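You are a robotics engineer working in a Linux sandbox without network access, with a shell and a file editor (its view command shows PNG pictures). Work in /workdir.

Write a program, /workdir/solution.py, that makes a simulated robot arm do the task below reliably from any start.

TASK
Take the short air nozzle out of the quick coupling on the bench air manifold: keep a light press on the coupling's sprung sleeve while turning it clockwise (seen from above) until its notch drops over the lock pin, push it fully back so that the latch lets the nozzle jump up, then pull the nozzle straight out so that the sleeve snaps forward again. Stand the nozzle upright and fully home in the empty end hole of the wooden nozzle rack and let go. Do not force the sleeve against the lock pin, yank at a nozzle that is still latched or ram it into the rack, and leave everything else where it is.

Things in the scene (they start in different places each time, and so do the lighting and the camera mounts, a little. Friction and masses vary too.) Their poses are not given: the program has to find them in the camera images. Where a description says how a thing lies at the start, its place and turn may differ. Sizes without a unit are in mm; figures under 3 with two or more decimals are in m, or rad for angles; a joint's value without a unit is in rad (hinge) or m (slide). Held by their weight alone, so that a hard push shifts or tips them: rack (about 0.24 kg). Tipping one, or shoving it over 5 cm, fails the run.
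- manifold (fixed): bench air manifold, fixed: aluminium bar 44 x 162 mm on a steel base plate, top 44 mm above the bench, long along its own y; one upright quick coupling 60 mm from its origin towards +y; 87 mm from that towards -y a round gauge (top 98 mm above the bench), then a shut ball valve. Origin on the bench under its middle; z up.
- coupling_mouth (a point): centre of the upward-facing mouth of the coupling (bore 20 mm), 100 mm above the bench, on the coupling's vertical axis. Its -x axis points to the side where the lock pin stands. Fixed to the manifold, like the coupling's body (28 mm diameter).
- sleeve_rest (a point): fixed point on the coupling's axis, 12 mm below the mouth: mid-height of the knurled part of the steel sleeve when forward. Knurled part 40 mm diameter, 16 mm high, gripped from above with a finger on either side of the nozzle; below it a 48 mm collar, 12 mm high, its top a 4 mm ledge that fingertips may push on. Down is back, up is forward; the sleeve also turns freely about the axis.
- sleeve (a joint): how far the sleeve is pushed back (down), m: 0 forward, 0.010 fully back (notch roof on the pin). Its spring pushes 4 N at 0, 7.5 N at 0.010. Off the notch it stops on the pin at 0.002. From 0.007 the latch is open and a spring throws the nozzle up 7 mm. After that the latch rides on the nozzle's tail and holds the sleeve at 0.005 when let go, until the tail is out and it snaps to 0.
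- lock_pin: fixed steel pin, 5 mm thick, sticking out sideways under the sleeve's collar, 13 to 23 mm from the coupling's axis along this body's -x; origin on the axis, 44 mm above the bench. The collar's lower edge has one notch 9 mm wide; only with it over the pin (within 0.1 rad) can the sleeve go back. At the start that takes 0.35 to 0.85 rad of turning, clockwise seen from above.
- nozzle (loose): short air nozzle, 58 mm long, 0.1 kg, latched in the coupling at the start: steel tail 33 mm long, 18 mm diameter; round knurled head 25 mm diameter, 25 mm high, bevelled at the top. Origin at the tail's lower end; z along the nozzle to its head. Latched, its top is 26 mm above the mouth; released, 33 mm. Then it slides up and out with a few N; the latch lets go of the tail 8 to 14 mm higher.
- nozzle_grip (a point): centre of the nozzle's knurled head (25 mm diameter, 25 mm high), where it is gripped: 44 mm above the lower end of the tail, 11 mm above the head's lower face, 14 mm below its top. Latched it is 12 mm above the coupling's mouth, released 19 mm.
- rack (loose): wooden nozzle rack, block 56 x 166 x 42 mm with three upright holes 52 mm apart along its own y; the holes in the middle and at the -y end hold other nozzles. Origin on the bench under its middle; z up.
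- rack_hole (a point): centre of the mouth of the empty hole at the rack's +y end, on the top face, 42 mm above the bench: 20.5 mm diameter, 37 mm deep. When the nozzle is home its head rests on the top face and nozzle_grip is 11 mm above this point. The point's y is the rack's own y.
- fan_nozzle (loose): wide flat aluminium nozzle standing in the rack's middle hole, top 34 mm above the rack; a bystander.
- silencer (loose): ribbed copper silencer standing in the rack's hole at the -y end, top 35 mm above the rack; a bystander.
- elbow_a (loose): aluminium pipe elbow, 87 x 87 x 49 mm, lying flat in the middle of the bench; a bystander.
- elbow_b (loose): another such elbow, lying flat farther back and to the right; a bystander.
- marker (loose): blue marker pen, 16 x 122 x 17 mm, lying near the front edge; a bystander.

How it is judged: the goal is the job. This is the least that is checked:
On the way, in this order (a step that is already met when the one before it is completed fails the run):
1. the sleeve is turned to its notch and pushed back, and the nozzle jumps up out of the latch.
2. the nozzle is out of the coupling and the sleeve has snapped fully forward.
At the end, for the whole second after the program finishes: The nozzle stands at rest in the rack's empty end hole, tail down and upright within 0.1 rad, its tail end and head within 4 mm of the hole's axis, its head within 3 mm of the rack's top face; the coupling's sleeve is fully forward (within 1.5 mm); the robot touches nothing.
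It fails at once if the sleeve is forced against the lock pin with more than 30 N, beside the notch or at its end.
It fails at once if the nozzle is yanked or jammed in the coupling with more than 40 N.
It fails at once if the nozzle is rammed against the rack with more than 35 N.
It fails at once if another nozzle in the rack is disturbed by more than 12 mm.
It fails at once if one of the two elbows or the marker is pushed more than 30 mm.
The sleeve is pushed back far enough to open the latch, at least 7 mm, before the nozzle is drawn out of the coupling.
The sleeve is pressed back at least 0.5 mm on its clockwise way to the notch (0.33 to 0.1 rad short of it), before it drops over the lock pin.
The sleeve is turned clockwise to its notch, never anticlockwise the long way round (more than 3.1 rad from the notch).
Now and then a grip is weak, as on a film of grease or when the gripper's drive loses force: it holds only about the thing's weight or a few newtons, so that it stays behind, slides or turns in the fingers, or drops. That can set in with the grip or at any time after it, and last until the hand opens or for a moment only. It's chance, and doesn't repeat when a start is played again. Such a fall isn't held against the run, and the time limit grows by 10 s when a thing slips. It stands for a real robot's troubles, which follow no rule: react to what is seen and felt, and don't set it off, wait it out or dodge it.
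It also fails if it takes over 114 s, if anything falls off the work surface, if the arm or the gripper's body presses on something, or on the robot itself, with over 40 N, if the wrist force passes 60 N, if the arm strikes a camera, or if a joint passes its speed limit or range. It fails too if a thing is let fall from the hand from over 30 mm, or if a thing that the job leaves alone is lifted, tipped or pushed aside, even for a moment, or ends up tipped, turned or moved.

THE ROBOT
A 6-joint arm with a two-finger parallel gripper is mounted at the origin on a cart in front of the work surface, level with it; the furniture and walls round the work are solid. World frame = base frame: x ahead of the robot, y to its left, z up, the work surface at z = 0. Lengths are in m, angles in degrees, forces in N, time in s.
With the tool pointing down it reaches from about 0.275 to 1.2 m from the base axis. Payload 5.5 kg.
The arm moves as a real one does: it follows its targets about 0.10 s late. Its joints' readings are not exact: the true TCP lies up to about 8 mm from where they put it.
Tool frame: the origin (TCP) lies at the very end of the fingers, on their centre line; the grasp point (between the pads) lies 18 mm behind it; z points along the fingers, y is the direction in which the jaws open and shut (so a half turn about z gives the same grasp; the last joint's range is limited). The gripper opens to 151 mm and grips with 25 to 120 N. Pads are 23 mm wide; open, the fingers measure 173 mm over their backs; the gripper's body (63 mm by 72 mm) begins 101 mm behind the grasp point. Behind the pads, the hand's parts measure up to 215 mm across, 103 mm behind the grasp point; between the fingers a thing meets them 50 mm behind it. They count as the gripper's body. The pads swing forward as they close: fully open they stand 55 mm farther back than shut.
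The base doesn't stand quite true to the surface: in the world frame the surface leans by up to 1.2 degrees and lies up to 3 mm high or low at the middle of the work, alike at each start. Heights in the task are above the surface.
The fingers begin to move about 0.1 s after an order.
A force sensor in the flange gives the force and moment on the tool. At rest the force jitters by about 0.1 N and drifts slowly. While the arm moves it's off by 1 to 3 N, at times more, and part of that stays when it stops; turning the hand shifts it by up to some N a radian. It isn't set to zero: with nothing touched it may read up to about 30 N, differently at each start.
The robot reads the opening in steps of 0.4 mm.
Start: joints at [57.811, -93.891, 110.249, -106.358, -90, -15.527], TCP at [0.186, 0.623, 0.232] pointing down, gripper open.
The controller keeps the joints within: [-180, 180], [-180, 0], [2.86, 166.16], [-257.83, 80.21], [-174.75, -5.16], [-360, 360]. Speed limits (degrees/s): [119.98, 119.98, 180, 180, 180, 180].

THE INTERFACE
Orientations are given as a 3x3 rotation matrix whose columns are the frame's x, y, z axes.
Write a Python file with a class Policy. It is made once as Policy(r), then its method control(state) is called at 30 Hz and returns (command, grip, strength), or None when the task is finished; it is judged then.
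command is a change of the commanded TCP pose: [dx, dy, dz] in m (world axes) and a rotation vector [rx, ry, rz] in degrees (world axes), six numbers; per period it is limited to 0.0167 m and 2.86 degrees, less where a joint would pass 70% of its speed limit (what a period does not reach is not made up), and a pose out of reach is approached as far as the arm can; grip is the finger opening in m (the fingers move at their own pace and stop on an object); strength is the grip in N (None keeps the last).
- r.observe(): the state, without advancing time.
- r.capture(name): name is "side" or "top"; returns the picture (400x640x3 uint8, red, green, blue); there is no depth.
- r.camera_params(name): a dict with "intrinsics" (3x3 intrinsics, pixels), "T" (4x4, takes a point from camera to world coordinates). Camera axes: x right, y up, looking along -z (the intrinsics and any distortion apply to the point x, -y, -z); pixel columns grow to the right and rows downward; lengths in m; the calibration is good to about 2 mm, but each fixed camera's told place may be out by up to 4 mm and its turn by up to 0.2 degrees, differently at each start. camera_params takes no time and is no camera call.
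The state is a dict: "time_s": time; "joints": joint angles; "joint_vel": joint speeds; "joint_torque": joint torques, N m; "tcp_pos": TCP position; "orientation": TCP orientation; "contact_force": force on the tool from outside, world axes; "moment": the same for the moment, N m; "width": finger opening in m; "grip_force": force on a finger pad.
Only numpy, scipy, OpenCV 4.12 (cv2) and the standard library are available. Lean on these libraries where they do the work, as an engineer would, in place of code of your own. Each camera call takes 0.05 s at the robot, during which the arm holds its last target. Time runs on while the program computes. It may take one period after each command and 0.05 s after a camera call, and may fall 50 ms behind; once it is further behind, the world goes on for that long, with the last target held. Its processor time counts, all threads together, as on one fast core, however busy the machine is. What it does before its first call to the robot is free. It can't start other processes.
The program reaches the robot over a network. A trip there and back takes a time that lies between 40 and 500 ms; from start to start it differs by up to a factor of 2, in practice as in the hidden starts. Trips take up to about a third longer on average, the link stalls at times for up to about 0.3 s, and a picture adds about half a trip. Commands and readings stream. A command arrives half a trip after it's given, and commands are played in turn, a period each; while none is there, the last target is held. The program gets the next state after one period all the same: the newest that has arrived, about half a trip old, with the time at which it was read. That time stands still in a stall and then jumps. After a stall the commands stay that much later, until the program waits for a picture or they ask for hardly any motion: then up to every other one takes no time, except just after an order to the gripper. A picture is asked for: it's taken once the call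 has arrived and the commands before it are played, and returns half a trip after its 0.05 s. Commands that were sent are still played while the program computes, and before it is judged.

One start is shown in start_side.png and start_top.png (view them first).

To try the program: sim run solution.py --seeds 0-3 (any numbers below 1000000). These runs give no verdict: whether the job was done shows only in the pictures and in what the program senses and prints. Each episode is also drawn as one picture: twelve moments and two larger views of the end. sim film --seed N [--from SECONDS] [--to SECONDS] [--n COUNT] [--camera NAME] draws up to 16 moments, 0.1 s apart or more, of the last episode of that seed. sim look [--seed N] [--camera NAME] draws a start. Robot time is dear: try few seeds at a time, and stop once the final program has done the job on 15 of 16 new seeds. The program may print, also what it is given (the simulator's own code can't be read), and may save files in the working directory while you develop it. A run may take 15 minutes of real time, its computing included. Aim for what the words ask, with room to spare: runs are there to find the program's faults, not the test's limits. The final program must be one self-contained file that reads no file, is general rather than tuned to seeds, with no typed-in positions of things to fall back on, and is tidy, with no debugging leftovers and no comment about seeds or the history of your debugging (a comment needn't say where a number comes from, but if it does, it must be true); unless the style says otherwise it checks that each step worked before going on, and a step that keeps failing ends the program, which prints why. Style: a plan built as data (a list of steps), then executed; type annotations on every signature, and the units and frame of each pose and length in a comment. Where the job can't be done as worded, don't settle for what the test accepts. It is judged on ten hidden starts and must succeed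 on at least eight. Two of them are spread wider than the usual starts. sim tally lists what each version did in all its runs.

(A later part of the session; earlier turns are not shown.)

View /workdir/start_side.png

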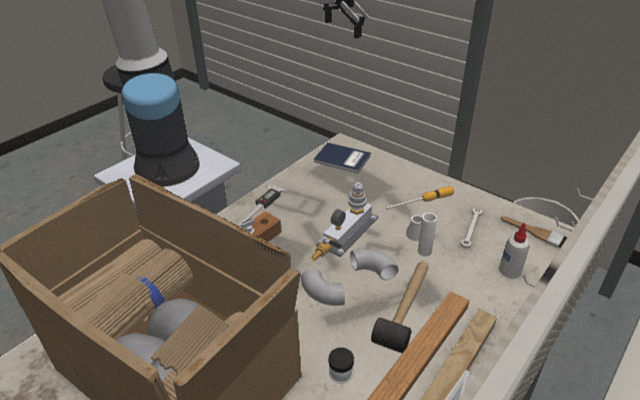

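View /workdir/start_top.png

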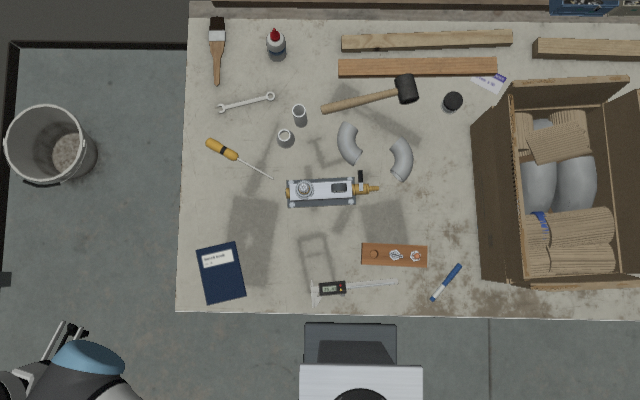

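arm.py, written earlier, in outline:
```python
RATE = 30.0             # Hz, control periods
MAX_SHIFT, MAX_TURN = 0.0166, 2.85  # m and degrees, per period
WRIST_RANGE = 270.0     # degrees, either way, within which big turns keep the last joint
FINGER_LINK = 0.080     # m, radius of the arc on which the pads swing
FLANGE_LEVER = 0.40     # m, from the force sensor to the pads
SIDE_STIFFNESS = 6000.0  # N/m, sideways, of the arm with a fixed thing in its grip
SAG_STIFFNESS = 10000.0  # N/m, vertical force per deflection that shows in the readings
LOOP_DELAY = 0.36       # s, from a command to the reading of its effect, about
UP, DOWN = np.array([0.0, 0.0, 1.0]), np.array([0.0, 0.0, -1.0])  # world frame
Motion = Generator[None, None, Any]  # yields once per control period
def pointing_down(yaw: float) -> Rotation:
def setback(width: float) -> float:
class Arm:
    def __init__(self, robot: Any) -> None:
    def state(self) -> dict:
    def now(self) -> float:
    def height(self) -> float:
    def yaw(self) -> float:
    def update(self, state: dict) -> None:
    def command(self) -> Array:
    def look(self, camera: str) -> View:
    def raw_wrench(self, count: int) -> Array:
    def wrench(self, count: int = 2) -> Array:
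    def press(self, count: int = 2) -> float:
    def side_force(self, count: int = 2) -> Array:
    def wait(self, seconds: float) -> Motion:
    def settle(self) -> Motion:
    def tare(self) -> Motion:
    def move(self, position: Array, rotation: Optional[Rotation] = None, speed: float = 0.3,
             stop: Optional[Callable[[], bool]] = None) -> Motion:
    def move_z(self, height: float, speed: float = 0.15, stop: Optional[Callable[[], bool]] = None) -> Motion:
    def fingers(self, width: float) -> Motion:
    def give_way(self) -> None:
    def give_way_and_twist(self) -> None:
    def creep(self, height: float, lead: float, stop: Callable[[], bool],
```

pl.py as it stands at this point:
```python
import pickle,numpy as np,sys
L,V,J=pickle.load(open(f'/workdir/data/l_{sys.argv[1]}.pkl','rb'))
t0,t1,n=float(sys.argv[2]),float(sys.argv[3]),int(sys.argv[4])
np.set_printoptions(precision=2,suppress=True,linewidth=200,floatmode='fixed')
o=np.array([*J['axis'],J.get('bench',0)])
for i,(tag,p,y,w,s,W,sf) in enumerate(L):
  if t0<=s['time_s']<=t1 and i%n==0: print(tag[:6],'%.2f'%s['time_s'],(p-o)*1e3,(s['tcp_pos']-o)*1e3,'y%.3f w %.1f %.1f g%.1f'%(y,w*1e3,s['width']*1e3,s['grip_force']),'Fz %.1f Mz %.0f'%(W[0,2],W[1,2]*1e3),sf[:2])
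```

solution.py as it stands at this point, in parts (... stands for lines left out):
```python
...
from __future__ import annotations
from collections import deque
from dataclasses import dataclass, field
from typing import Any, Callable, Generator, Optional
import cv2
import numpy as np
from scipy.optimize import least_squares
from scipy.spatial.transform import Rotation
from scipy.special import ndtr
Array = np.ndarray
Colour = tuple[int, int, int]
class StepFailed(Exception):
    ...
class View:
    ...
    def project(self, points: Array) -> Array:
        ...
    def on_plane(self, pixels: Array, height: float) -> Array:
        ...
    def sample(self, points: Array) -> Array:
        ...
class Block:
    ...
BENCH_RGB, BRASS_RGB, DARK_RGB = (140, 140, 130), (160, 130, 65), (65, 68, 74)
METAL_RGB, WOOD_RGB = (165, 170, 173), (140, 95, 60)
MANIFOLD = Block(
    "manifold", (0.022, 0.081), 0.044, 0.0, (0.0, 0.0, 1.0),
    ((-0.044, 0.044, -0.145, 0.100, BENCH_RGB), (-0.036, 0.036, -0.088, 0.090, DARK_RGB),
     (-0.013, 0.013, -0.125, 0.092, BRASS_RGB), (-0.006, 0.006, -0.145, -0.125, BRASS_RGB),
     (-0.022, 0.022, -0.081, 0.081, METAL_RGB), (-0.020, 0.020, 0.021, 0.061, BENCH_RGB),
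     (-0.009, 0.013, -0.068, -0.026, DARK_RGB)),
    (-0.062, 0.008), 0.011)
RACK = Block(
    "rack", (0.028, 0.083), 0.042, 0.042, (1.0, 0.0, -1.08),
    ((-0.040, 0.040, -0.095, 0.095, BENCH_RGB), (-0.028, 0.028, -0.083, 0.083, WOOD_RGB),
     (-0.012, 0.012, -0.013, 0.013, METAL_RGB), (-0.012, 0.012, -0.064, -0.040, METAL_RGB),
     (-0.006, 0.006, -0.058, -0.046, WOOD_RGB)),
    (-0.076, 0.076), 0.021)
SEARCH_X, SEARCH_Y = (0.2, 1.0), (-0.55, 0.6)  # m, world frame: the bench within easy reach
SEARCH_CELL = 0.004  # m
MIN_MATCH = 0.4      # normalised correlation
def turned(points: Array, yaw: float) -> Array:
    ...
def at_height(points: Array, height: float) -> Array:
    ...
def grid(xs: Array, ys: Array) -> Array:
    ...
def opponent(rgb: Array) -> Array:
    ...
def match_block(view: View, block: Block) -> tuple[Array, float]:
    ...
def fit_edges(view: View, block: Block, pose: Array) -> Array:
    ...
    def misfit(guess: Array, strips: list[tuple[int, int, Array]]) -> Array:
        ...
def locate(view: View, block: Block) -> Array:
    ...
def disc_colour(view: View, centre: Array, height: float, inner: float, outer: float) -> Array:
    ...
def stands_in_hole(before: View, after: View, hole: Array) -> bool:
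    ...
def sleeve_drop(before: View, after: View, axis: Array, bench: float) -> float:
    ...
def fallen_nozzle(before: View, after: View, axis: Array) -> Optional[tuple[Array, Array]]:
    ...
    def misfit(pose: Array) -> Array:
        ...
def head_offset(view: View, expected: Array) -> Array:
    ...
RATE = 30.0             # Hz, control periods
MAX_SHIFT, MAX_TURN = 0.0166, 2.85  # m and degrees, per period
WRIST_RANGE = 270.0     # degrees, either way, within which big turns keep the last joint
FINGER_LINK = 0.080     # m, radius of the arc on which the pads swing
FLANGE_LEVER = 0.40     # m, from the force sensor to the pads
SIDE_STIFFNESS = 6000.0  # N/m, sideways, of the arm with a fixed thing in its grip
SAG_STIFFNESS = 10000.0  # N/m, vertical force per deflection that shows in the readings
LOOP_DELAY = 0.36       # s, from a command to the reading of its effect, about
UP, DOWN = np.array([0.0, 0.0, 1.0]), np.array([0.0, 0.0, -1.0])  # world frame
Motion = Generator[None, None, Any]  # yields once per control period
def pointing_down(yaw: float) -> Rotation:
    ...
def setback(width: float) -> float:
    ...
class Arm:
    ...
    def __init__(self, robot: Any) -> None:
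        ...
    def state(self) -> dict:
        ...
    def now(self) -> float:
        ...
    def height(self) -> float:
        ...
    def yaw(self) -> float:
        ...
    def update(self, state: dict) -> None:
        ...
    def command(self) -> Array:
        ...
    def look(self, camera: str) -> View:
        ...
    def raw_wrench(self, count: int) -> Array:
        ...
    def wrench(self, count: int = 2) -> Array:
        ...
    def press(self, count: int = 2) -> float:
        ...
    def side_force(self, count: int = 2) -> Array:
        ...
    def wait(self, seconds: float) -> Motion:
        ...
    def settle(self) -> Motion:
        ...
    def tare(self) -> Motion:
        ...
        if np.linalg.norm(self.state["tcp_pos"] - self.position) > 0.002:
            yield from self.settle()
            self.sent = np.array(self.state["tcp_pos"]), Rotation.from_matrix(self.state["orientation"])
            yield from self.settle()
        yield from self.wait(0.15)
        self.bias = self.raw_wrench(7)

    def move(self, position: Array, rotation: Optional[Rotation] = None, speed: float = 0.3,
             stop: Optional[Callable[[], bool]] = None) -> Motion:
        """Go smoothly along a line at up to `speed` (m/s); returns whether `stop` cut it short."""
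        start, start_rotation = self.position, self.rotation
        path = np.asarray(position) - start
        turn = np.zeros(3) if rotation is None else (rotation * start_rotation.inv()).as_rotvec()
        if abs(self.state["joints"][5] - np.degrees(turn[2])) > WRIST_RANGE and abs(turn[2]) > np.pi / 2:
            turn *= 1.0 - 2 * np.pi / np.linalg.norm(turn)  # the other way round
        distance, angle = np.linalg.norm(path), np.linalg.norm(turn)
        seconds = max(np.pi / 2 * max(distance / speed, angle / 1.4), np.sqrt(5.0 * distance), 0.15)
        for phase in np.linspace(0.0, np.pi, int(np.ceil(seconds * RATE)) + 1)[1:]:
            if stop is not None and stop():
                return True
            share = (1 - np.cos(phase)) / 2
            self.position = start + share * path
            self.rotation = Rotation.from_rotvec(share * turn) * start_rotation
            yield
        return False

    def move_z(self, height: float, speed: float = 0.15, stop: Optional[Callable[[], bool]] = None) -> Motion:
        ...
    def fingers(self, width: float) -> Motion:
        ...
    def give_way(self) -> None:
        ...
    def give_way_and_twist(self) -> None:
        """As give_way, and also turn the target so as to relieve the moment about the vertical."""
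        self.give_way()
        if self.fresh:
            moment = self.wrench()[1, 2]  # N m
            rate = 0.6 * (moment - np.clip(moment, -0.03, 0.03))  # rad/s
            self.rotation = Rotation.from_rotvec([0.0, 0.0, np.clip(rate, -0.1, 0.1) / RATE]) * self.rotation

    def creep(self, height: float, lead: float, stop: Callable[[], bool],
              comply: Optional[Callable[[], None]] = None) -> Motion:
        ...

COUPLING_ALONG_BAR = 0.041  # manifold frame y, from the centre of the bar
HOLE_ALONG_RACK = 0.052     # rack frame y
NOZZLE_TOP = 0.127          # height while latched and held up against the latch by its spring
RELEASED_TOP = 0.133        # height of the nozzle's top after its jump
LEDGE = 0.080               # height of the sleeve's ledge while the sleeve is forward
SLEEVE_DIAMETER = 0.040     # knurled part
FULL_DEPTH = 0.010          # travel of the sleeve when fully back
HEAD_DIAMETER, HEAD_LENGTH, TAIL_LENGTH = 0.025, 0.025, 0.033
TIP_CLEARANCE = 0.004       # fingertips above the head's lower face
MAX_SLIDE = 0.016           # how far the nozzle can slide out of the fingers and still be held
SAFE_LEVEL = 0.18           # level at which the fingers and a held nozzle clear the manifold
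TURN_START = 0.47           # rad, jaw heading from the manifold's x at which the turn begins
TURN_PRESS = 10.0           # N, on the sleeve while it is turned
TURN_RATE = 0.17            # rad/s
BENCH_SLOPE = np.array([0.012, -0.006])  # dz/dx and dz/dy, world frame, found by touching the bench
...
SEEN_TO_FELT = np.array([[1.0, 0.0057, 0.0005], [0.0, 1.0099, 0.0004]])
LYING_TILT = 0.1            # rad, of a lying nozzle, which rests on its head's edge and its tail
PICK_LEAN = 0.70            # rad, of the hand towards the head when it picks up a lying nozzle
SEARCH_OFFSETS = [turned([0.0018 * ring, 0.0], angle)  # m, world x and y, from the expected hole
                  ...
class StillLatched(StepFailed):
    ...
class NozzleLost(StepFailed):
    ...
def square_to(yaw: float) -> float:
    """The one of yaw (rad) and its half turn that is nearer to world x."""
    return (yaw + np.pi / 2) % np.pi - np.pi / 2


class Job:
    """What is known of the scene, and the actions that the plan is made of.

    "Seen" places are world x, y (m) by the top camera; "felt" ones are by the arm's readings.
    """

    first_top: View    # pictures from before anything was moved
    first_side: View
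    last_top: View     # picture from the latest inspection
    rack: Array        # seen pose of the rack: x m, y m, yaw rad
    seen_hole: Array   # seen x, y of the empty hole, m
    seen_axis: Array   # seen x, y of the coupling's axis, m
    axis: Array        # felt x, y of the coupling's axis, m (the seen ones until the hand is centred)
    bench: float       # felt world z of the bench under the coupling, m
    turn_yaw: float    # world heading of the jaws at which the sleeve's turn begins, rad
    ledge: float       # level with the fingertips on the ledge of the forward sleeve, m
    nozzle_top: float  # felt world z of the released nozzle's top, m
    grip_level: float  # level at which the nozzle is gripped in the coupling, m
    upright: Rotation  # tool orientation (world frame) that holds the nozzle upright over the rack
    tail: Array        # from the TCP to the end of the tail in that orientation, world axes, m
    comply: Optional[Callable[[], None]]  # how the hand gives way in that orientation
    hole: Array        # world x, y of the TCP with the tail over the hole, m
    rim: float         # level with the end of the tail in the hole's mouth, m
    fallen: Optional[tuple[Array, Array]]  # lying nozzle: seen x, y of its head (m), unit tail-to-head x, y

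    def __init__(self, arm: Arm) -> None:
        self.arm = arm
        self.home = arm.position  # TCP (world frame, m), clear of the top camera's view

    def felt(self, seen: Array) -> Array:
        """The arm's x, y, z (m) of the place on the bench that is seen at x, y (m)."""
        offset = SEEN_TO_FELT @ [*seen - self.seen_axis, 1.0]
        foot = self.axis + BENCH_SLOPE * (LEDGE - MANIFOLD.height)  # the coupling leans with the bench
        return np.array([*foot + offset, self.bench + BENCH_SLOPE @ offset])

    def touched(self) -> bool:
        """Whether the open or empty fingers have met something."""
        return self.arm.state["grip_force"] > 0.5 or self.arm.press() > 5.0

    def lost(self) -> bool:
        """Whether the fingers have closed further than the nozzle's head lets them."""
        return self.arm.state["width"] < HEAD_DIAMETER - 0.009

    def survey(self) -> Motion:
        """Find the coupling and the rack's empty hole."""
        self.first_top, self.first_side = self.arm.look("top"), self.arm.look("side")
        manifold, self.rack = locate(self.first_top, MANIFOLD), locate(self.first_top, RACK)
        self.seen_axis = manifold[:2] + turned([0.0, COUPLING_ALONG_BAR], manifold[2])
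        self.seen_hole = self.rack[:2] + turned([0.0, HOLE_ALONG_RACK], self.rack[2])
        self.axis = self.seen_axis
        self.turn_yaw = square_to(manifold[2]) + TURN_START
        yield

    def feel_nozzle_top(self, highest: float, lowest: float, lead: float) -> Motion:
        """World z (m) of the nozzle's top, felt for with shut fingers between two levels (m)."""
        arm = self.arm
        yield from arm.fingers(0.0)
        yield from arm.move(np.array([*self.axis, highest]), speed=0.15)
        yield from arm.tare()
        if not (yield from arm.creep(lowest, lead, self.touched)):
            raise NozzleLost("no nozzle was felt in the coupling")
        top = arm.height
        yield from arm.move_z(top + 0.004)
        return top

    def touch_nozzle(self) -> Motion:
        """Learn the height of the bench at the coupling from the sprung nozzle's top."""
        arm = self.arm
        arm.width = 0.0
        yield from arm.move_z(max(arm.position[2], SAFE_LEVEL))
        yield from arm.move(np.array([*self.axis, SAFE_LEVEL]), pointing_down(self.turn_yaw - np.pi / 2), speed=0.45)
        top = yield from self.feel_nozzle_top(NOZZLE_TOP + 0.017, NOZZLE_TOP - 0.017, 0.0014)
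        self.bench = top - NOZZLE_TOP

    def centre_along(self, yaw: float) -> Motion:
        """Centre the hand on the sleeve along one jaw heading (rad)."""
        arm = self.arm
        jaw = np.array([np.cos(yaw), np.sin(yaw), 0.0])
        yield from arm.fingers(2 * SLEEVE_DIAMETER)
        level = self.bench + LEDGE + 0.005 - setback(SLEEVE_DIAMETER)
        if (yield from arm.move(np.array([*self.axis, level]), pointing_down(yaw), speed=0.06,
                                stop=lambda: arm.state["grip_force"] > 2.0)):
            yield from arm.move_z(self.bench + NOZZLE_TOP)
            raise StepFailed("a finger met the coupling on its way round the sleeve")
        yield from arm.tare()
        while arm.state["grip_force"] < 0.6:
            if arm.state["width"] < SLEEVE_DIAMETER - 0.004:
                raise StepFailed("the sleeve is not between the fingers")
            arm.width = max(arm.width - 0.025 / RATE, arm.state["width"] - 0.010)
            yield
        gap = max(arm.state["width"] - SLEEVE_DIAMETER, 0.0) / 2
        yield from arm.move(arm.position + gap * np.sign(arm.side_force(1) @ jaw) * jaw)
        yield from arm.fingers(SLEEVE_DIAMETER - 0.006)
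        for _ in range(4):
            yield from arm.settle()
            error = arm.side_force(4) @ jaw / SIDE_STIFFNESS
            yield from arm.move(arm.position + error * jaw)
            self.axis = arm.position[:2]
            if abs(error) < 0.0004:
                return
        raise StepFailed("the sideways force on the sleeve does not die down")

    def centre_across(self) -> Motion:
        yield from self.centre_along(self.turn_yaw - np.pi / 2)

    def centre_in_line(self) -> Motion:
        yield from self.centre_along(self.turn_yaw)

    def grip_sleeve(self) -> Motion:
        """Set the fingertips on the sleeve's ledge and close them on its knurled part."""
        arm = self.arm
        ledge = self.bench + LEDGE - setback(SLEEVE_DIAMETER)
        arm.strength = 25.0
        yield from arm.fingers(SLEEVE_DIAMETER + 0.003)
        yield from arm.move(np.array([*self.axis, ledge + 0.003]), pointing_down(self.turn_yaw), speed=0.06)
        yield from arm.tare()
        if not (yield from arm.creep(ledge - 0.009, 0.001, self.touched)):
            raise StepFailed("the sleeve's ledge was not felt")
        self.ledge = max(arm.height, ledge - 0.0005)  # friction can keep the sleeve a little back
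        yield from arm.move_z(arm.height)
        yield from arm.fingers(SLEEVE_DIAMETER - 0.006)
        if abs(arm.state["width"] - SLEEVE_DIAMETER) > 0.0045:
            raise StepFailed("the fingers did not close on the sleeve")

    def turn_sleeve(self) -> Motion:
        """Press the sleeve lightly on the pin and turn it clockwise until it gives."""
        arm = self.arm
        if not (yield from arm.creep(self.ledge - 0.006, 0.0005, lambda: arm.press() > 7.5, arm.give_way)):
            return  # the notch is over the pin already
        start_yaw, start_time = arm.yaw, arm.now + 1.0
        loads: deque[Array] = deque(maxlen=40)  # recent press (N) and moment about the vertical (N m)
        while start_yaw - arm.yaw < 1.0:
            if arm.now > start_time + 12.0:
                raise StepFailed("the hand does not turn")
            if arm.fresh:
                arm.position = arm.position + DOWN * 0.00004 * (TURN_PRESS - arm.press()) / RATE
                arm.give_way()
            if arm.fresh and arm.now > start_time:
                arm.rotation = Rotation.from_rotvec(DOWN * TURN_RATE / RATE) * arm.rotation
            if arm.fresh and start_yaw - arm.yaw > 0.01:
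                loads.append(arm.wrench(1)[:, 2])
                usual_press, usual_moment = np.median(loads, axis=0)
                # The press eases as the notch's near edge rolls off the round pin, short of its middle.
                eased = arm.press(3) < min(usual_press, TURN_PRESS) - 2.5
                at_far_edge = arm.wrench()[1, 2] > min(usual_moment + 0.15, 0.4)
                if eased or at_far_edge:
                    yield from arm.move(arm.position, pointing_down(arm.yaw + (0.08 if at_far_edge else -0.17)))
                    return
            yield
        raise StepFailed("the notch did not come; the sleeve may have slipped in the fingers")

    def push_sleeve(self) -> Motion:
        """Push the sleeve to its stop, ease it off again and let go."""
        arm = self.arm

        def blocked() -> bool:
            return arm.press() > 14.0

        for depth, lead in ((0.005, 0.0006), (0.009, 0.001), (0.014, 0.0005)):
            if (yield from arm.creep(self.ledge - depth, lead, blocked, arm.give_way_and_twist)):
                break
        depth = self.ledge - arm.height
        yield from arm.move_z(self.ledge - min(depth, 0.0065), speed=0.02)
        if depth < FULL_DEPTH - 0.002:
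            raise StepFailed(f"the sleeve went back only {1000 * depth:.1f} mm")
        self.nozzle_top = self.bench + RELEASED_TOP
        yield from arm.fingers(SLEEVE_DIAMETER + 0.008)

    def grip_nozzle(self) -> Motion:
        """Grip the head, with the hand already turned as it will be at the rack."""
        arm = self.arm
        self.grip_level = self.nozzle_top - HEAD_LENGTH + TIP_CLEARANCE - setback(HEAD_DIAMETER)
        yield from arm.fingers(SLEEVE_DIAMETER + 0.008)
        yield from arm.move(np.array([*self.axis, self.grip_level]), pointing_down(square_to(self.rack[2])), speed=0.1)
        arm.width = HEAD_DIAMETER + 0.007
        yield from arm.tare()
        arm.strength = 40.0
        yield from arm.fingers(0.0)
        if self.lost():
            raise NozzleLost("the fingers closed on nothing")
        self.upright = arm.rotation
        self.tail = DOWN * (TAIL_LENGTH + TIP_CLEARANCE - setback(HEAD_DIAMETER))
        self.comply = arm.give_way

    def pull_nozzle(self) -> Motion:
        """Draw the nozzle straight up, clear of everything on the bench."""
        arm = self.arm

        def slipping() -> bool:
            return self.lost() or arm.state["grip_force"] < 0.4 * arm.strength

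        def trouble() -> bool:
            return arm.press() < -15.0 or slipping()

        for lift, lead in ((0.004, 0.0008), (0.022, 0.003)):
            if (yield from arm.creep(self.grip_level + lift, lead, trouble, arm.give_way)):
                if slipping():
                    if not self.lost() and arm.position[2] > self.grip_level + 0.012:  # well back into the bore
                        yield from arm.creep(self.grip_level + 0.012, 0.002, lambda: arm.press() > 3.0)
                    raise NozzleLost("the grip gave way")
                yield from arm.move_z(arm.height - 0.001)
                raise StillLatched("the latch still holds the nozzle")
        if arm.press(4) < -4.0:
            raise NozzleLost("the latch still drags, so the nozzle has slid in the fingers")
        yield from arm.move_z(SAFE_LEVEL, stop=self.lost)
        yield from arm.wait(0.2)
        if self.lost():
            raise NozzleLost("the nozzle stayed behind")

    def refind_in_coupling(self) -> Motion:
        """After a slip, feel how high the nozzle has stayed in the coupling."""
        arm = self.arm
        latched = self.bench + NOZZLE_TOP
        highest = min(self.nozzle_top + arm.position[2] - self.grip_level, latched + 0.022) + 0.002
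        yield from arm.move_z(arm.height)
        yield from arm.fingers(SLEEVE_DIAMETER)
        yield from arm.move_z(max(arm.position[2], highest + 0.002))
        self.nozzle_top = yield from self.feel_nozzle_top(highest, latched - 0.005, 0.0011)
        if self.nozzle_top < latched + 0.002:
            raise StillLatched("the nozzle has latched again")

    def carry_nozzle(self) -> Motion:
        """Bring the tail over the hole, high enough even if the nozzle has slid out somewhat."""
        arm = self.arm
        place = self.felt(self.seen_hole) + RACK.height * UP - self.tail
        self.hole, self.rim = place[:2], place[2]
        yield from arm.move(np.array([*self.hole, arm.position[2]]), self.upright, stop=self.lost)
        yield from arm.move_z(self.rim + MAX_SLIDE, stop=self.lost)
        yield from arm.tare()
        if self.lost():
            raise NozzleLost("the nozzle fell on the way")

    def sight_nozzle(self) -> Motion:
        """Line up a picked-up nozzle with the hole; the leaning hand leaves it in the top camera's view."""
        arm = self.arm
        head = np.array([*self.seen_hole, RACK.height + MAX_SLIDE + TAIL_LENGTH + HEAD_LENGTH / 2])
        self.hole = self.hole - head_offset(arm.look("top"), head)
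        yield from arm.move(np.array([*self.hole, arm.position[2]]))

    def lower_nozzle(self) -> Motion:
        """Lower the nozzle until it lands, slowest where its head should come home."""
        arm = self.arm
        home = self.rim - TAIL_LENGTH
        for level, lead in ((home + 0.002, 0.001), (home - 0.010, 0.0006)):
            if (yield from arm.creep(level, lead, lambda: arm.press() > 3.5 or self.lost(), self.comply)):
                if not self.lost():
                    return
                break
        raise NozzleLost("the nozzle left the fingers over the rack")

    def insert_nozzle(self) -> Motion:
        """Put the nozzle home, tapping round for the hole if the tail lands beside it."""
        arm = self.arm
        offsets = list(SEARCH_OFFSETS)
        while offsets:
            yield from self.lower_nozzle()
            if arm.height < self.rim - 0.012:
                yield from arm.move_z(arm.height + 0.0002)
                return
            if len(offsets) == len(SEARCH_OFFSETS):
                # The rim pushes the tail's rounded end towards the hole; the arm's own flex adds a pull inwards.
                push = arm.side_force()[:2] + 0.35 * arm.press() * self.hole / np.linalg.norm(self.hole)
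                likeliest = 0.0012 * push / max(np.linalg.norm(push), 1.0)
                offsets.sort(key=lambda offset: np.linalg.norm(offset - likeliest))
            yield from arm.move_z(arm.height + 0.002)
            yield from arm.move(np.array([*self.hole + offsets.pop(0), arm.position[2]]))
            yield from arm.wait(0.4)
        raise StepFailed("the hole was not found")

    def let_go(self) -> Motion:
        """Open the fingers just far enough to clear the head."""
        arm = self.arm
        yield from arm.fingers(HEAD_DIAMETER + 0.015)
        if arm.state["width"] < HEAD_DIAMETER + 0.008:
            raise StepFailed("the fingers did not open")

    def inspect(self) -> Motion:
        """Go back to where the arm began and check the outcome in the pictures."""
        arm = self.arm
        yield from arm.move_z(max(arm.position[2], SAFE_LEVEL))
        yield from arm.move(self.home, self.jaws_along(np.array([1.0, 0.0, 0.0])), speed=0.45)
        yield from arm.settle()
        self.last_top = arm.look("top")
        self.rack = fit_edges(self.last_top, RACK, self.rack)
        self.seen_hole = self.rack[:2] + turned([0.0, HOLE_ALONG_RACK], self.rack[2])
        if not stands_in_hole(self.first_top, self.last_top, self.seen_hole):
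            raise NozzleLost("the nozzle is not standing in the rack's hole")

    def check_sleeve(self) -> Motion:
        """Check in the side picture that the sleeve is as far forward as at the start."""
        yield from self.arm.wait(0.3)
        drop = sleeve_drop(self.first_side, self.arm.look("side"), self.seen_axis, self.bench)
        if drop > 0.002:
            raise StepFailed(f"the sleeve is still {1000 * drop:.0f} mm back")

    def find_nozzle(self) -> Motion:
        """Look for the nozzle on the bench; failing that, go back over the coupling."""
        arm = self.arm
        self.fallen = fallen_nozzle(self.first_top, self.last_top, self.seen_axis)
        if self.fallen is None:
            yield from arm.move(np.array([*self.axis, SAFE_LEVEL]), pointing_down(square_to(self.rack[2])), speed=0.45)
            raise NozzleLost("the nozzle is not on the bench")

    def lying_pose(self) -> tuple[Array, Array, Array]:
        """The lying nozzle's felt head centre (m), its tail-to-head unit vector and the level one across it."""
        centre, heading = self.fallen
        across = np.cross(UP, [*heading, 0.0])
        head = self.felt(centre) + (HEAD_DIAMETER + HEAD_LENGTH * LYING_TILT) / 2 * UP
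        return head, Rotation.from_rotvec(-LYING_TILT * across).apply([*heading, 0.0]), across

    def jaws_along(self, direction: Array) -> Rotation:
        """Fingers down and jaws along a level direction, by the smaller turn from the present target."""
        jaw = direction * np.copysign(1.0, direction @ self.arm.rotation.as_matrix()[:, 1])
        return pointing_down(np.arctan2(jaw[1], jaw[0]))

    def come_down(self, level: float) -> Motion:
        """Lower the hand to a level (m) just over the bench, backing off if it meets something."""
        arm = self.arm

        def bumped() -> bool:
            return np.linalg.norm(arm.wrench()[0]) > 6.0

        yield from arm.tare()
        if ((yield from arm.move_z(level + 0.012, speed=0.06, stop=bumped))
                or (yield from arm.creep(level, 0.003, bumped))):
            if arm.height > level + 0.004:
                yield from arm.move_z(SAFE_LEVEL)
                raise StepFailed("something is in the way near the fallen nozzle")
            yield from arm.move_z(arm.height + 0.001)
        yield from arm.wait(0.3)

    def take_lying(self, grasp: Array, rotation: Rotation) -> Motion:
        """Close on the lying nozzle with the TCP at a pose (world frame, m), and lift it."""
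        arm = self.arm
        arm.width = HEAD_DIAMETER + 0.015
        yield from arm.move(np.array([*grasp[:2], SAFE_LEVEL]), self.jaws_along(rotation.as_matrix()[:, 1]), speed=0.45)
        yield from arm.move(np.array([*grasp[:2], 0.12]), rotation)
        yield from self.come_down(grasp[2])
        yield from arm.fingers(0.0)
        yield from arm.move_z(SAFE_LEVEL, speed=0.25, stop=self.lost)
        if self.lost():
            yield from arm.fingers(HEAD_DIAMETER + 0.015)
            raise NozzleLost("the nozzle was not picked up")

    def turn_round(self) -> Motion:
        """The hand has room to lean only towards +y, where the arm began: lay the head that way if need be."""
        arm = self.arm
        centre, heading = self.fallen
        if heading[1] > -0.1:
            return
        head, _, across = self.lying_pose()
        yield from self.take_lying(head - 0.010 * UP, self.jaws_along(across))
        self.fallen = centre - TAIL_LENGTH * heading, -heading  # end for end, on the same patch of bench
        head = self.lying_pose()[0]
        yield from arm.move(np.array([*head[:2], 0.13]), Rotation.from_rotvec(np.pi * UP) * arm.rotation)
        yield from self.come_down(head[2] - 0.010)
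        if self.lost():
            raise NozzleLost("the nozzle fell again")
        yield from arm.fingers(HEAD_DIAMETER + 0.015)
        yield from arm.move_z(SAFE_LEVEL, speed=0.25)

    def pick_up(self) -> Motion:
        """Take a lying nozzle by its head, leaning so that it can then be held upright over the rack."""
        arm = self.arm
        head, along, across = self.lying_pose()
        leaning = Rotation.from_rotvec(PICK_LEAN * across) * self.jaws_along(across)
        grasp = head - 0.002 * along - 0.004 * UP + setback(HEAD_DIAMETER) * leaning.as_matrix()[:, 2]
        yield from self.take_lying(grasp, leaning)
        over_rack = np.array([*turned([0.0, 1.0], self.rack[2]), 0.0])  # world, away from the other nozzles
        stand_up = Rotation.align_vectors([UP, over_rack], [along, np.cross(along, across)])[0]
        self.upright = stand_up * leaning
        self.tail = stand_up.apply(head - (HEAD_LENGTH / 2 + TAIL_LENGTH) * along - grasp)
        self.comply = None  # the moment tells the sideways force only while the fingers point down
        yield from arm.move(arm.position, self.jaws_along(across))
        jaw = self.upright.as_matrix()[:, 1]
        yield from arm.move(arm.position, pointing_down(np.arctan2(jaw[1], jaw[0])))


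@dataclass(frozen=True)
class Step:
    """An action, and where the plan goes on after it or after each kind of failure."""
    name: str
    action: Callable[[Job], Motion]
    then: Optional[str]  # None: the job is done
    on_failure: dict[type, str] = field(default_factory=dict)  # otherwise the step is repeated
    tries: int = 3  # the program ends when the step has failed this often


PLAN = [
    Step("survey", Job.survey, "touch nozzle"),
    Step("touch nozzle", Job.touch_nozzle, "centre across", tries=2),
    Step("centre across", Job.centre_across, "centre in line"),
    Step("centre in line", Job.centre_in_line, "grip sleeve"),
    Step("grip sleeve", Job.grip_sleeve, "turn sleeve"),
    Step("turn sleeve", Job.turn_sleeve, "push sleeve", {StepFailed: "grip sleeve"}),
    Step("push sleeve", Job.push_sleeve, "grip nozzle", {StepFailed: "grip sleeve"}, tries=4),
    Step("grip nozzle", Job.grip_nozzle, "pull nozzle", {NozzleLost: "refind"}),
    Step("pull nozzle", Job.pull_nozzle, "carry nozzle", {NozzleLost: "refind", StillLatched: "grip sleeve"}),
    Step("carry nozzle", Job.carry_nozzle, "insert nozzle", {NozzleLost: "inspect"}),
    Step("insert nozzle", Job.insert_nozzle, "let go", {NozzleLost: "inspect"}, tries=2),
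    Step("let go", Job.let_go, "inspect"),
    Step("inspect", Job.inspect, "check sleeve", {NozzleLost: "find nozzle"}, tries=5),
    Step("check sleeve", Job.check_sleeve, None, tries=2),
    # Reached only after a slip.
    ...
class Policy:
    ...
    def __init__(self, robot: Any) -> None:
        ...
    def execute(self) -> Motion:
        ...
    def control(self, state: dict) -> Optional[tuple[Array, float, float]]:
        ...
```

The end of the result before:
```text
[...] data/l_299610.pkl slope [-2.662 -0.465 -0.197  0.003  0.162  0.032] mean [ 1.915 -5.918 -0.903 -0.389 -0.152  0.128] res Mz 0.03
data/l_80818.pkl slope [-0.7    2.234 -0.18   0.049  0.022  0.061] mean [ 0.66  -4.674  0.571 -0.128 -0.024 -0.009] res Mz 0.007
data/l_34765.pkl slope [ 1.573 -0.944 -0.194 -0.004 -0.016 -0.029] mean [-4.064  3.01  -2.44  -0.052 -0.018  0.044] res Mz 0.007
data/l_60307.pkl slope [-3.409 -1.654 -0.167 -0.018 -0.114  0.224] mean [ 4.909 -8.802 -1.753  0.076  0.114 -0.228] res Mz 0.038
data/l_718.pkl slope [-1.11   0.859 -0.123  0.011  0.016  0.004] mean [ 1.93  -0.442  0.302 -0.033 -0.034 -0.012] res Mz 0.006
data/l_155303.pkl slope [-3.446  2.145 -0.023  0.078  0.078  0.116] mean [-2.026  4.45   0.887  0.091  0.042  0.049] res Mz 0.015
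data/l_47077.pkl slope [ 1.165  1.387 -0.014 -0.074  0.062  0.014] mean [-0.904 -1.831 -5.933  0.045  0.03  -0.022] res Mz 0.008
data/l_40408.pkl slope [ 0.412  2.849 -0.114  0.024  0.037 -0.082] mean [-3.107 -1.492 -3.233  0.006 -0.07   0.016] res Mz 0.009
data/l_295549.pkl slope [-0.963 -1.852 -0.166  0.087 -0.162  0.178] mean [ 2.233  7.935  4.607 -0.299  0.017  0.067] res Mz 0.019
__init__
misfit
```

```bash
cd /workdir; python3 - <<'E'
def rep(s,a,b):
    assert s.count(a)==1,a
    return s.replace(a,b)
s=open('solution.py').read()
s=rep(s,'''    def move(self, position''','''    def tare_twist(self) -> Motion:
        """Zero only the moment about the tool's axis, which shifts as the hand turns."""
        yield from self.settle()
        self.bias[1, 2] = self.raw_wrench(5)[1, 2]

    def move(self, position''')
s=rep(s,"np.clip(moment, -0.03, 0.03)","np.clip(moment, -0.05, 0.05)")
s=rep(s,'''        if not (yield from arm.creep(self.ledge - 0.006, 0.0005, lambda: arm.press() > 7.5, arm.give_way)):
            return  # the notch is over the pin already
''','''        yield from arm.creep(self.ledge - 0.005, 0.0005, lambda: arm.press() > 7.5, arm.give_way)
        if self.ledge - arm.level > PIN_DEPTH + 0.0008:
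            return  # the pin is in the notch already
''')
s=rep(s,"min(usual_moment + 0.15, 0.4)","usual_moment + 0.15")
s=rep(s,"FULL_DEPTH = 0.010 ","PIN_DEPTH = 0.002           # travel of the sleeve when it stops on the pin, off the notch\nFULL_DEPTH = 0.010 ")
s=rep(s,'''            return arm.press() > 14.0

''','''            return arm.press() > 14.0

        yield from arm.tare_twist()
''')
s=rep(s,'''{NozzleLost: "refind", StillLatched: "grip sleeve"}),''','''{NozzleLost: "refind", StillLatched: "grip sleeve"},
         tries=5),''')
open('solution.py','w').write(s)
E
cat solution.py dev.py > t.py; sim run t.py --seeds 101; python3 pl.py 60307 33.8 41 8 | cut -c1-150
```

```text
seed 101: ran (82.78 s, 1.09 s of it while the program computed)
  peaks (forces smoothed over 0.04 s; joint_speed as a share of its limit): {'wrist_N': 21.1, 'joint_speed': 0.54}
  printed:
      [  0.0] end None            z-b 232.0 yaw -0.29 w 150.7 peak 2.0 Mz -0.41
      [  2.0] end survey          z-b 232.0 yaw -0.29 w 150.7 peak 2.0 Mz -0.41
      [ 10.8] end touch nozzle    z-b 126.8 yaw -1.04 w -0.0 peak 3.8 Mz -0.02
      [ 17.6] end centre across   z-b 82.5 yaw -1.04 w 38.2 peak 4.1 Mz 0.02
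      [ 25.4] end centre in line  z-b 82.7 yaw 0.53 w 38.2 peak 3.5 Mz 0.03
      [ 29.5] end grip sleeve     z-b 77.4 yaw 0.53 w 38.2 peak 3.7 Mz 0.05
      [ 35.2] end turn sleeve     z-b 75.9 yaw 0.12 w 38.2 peak 14.0 Mz -0.16
      [ 42.7] end push sleeve     z-b 71.0 yaw -0.03 w 47.8 peak 20.6 Mz -0.04
      [ 45.0] end grip nozzle     z-b 111.1 yaw -0.08 w 22.1 peak 2.7 Mz 0.00
      [ 50.5] end pull nozzle     z-b 154.1 yaw -0.08 w 22.1 peak 7.8 Mz 0.02
      [ 53.5] end carry nozzle    z-b 94.9 yaw -0.08 w 22.1 peak 2.6 Mz 0.01
      [ 75.4] end insert nozzle   z-b 46.1 yaw -0.08 w 22.1 peak 9.4 Mz 0.03
      [ 75.9] end let go          z-b 46.4 yaw -0.08 w 39.3 peak 14.3 Mz 0.02
      [ 80.1] end inspect         z-b 227.3 yaw 0.00 w 40.0 peak 3.3 Mz 0.02
    80.7 s: done
      [ 80.7] end check sleeve    z-b 227.3 yaw 0.00 w 40.0 peak 0.9 Mz 0.02
    log 60307 axis [ 0.4421 -0.0212] off [ 4.0883 -4.7861] bench 4.7 hole [0.6182 0.1752]
seed 101 drawn, picture: /workdir/pics/film_45_101.png
1 run
turn s 34.00 [-0.37  0.43 75.26] [ 0.46  0.03 76.08] y0.317 w 34.0 38.2 g27.1 Fz 10.6 Mz -20 [-0.17 -0.04]
turn s 34.26 [-0.38  0.44 75.26] [ 0.46  0.04 76.08] y0.273 w 34.0 38.2 g27.1 Fz 9.5 Mz -24 [-0.20  0.21]
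turn s 34.53 [-0.39  0.45 75.26] [ 0.45  0.05 76.07] y0.226 w 34.0 38.2 g27.1 Fz 10.1 Mz -47 [-0.06  0.13]
turn s 34.80 [-0.38  0.46 75.26] [ 0.42  0.10 76.02] y0.181 w 34.0 38.2 g27.1 Fz 8.9 Mz -124 [0.55 0.36]
turn s 35.06 [-0.33  0.48 75.24] [ 0.37  0.17 75.93] y0.137 w 34.0 38.2 g26.9 Fz 6.3 Mz -133 [1.72 0.34]
push s 35.33 [-0.33  0.48 75.24] [ 0.33  0.24 75.83] y0.091 w 34.0 38.2 g26.8 Fz 4.2 Mz -150 [2.58 0.12]
push s 35.60 [-0.33  0.48 75.24] [ 0.34  0.25 75.78] y-0.011 w 34.0 38.2 g26.8 Fz 3.7 Mz -230 [ 2.56 -0.07]
push s 35.87 [-0.33  0.48 75.24] [ 0.34  0.25 75.78] y-0.029 w 34.0 38.2 g26.7 Fz 3.6 Mz -223 [2.61 0.01]
push s 36.12 [-0.20  0.48 74.81] [ 0.34  0.25 75.78] y-0.029 w 34.0 38.2 g26.7 Fz 3.9 Mz 3 [ 2.62 -0.01]
push s 36.40 [-0.08  0.48 74.69] [ 0.36  0.25 75.65] y-0.029 w 34.0 38.2 g26.7 Fz 3.7 Mz 5 [ 2.28 -0.04]
push s 36.67 [ 0.02  0.47 74.30] [ 0.40  0.26 75.29] y-0.029 w 34.0 38.2 g26.7 Fz 4.0 Mz 2 [ 1.71 -0.10]
push s 36.93 [ 0.09  0.47 74.03] [ 0.45  0.27 75.01] y-0.029 w 34.0 38.2 g26.7 Fz 3.7 Mz -4 [ 1.12 -0.22]
push s 37.19 [ 0.13  0.45 73.67] [ 0.48  0.27 74.67] y-0.029 w 34.0 38.2 g26.6 Fz 4.0 Mz -0 [ 0.65 -0.28]
push s 37.46 [ 0.15  0.44 73.31] [ 0.50  0.27 74.31] y-0.029 w 34.0 38.2 g26.6 Fz 4.1 Mz -11 [ 0.34 -0.27]
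push s 37.73 [ 0.17  0.42 72.96] [ 0.52  0.26 73.95] y-0.029 w 34.0 38.2 g26.6 Fz 3.8 Mz -5 [ 0.24 -0.26]
push s 38.00 [ 0.18  0.41 72.58] [ 0.52  0.26 73.54] y-0.029 w 34.0 38.2 g26.6 Fz 4.0 Mz -34 [ 0.27 -0.24]
push s 38.26 [ 0.19  0.40 72.18] [ 0.53  0.25 73.22] y-0.029 w 34.0 38.2 g26.6 Fz 3.4 Mz -26 [ 0.42 -0.25]
push s 38.53 [ 0.23  0.38 71.48] [ 0.52  0.24 72.77] y-0.029 w 34.0 38.2 g26.6 Fz 2.7 Mz -12 [ 0.70 -0.41]
push s 38.79 [ 0.25  0.37 71.02] [ 0.56  0.22 72.35] y-0.029 w 34.0 38.2 g26.6 Fz 4.2 Mz -5 [-0.04 -0.13]
push s 39.07 [ 0.23  0.37 70.29] [ 0.59  0.20 71.78] y-0.029 w 34.0 38.2 g26.8 Fz 5.6 Mz -3 [-0.78  0.12]
push s 39.33 [ 0.18  0.38 69.67] [ 0.61  0.19 71.21] y-0.029 w 34.0 38.2 g26.9 Fz 5.7 Mz -13 [-1.04  0.22]
push s 39.59 [ 0.13  0.39 69.01] [ 0.61  0.18 70.59] y-0.029 w 34.0 38.2 g26.9 Fz 5.8 Mz -11 [-0.89  0.20]
push s 39.87 [ 0.09  0.40 68.39] [ 0.60  0.17 69.95] y-0.029 w 34.0 38.2 g27.0 Fz 6.1 Mz -18 [-0.70  0.10]
push s 40.13 [ 0.06  0.40 68.23] [ 0.60  0.15 69.33] y-0.029 w 34.0 38.2 g27.0 Fz 6.2 Mz -16 [-0.58  0.08]
push s 40.40 [ 0.04  0.40 67.86] [ 0.59  0.15 68.80] y-0.029 w 34.0 38.2 g27.0 Fz 6.4 Mz -9 [-0.36 -0.01]
push s 40.67 [ 0.02  0.40 67.52] [ 0.59  0.15 68.65] y-0.029 w 34.0 38.2 g27.0 Fz 6.5 Mz -7 [-0.26  0.06]
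push s 40.93 [ 0.01  0.40 67.16] [ 0.59  0.14 68.30] y-0.029 w 34.0 38.2 g27.1 Fz 6.6 Mz -21 [-0.23  0.04]
```

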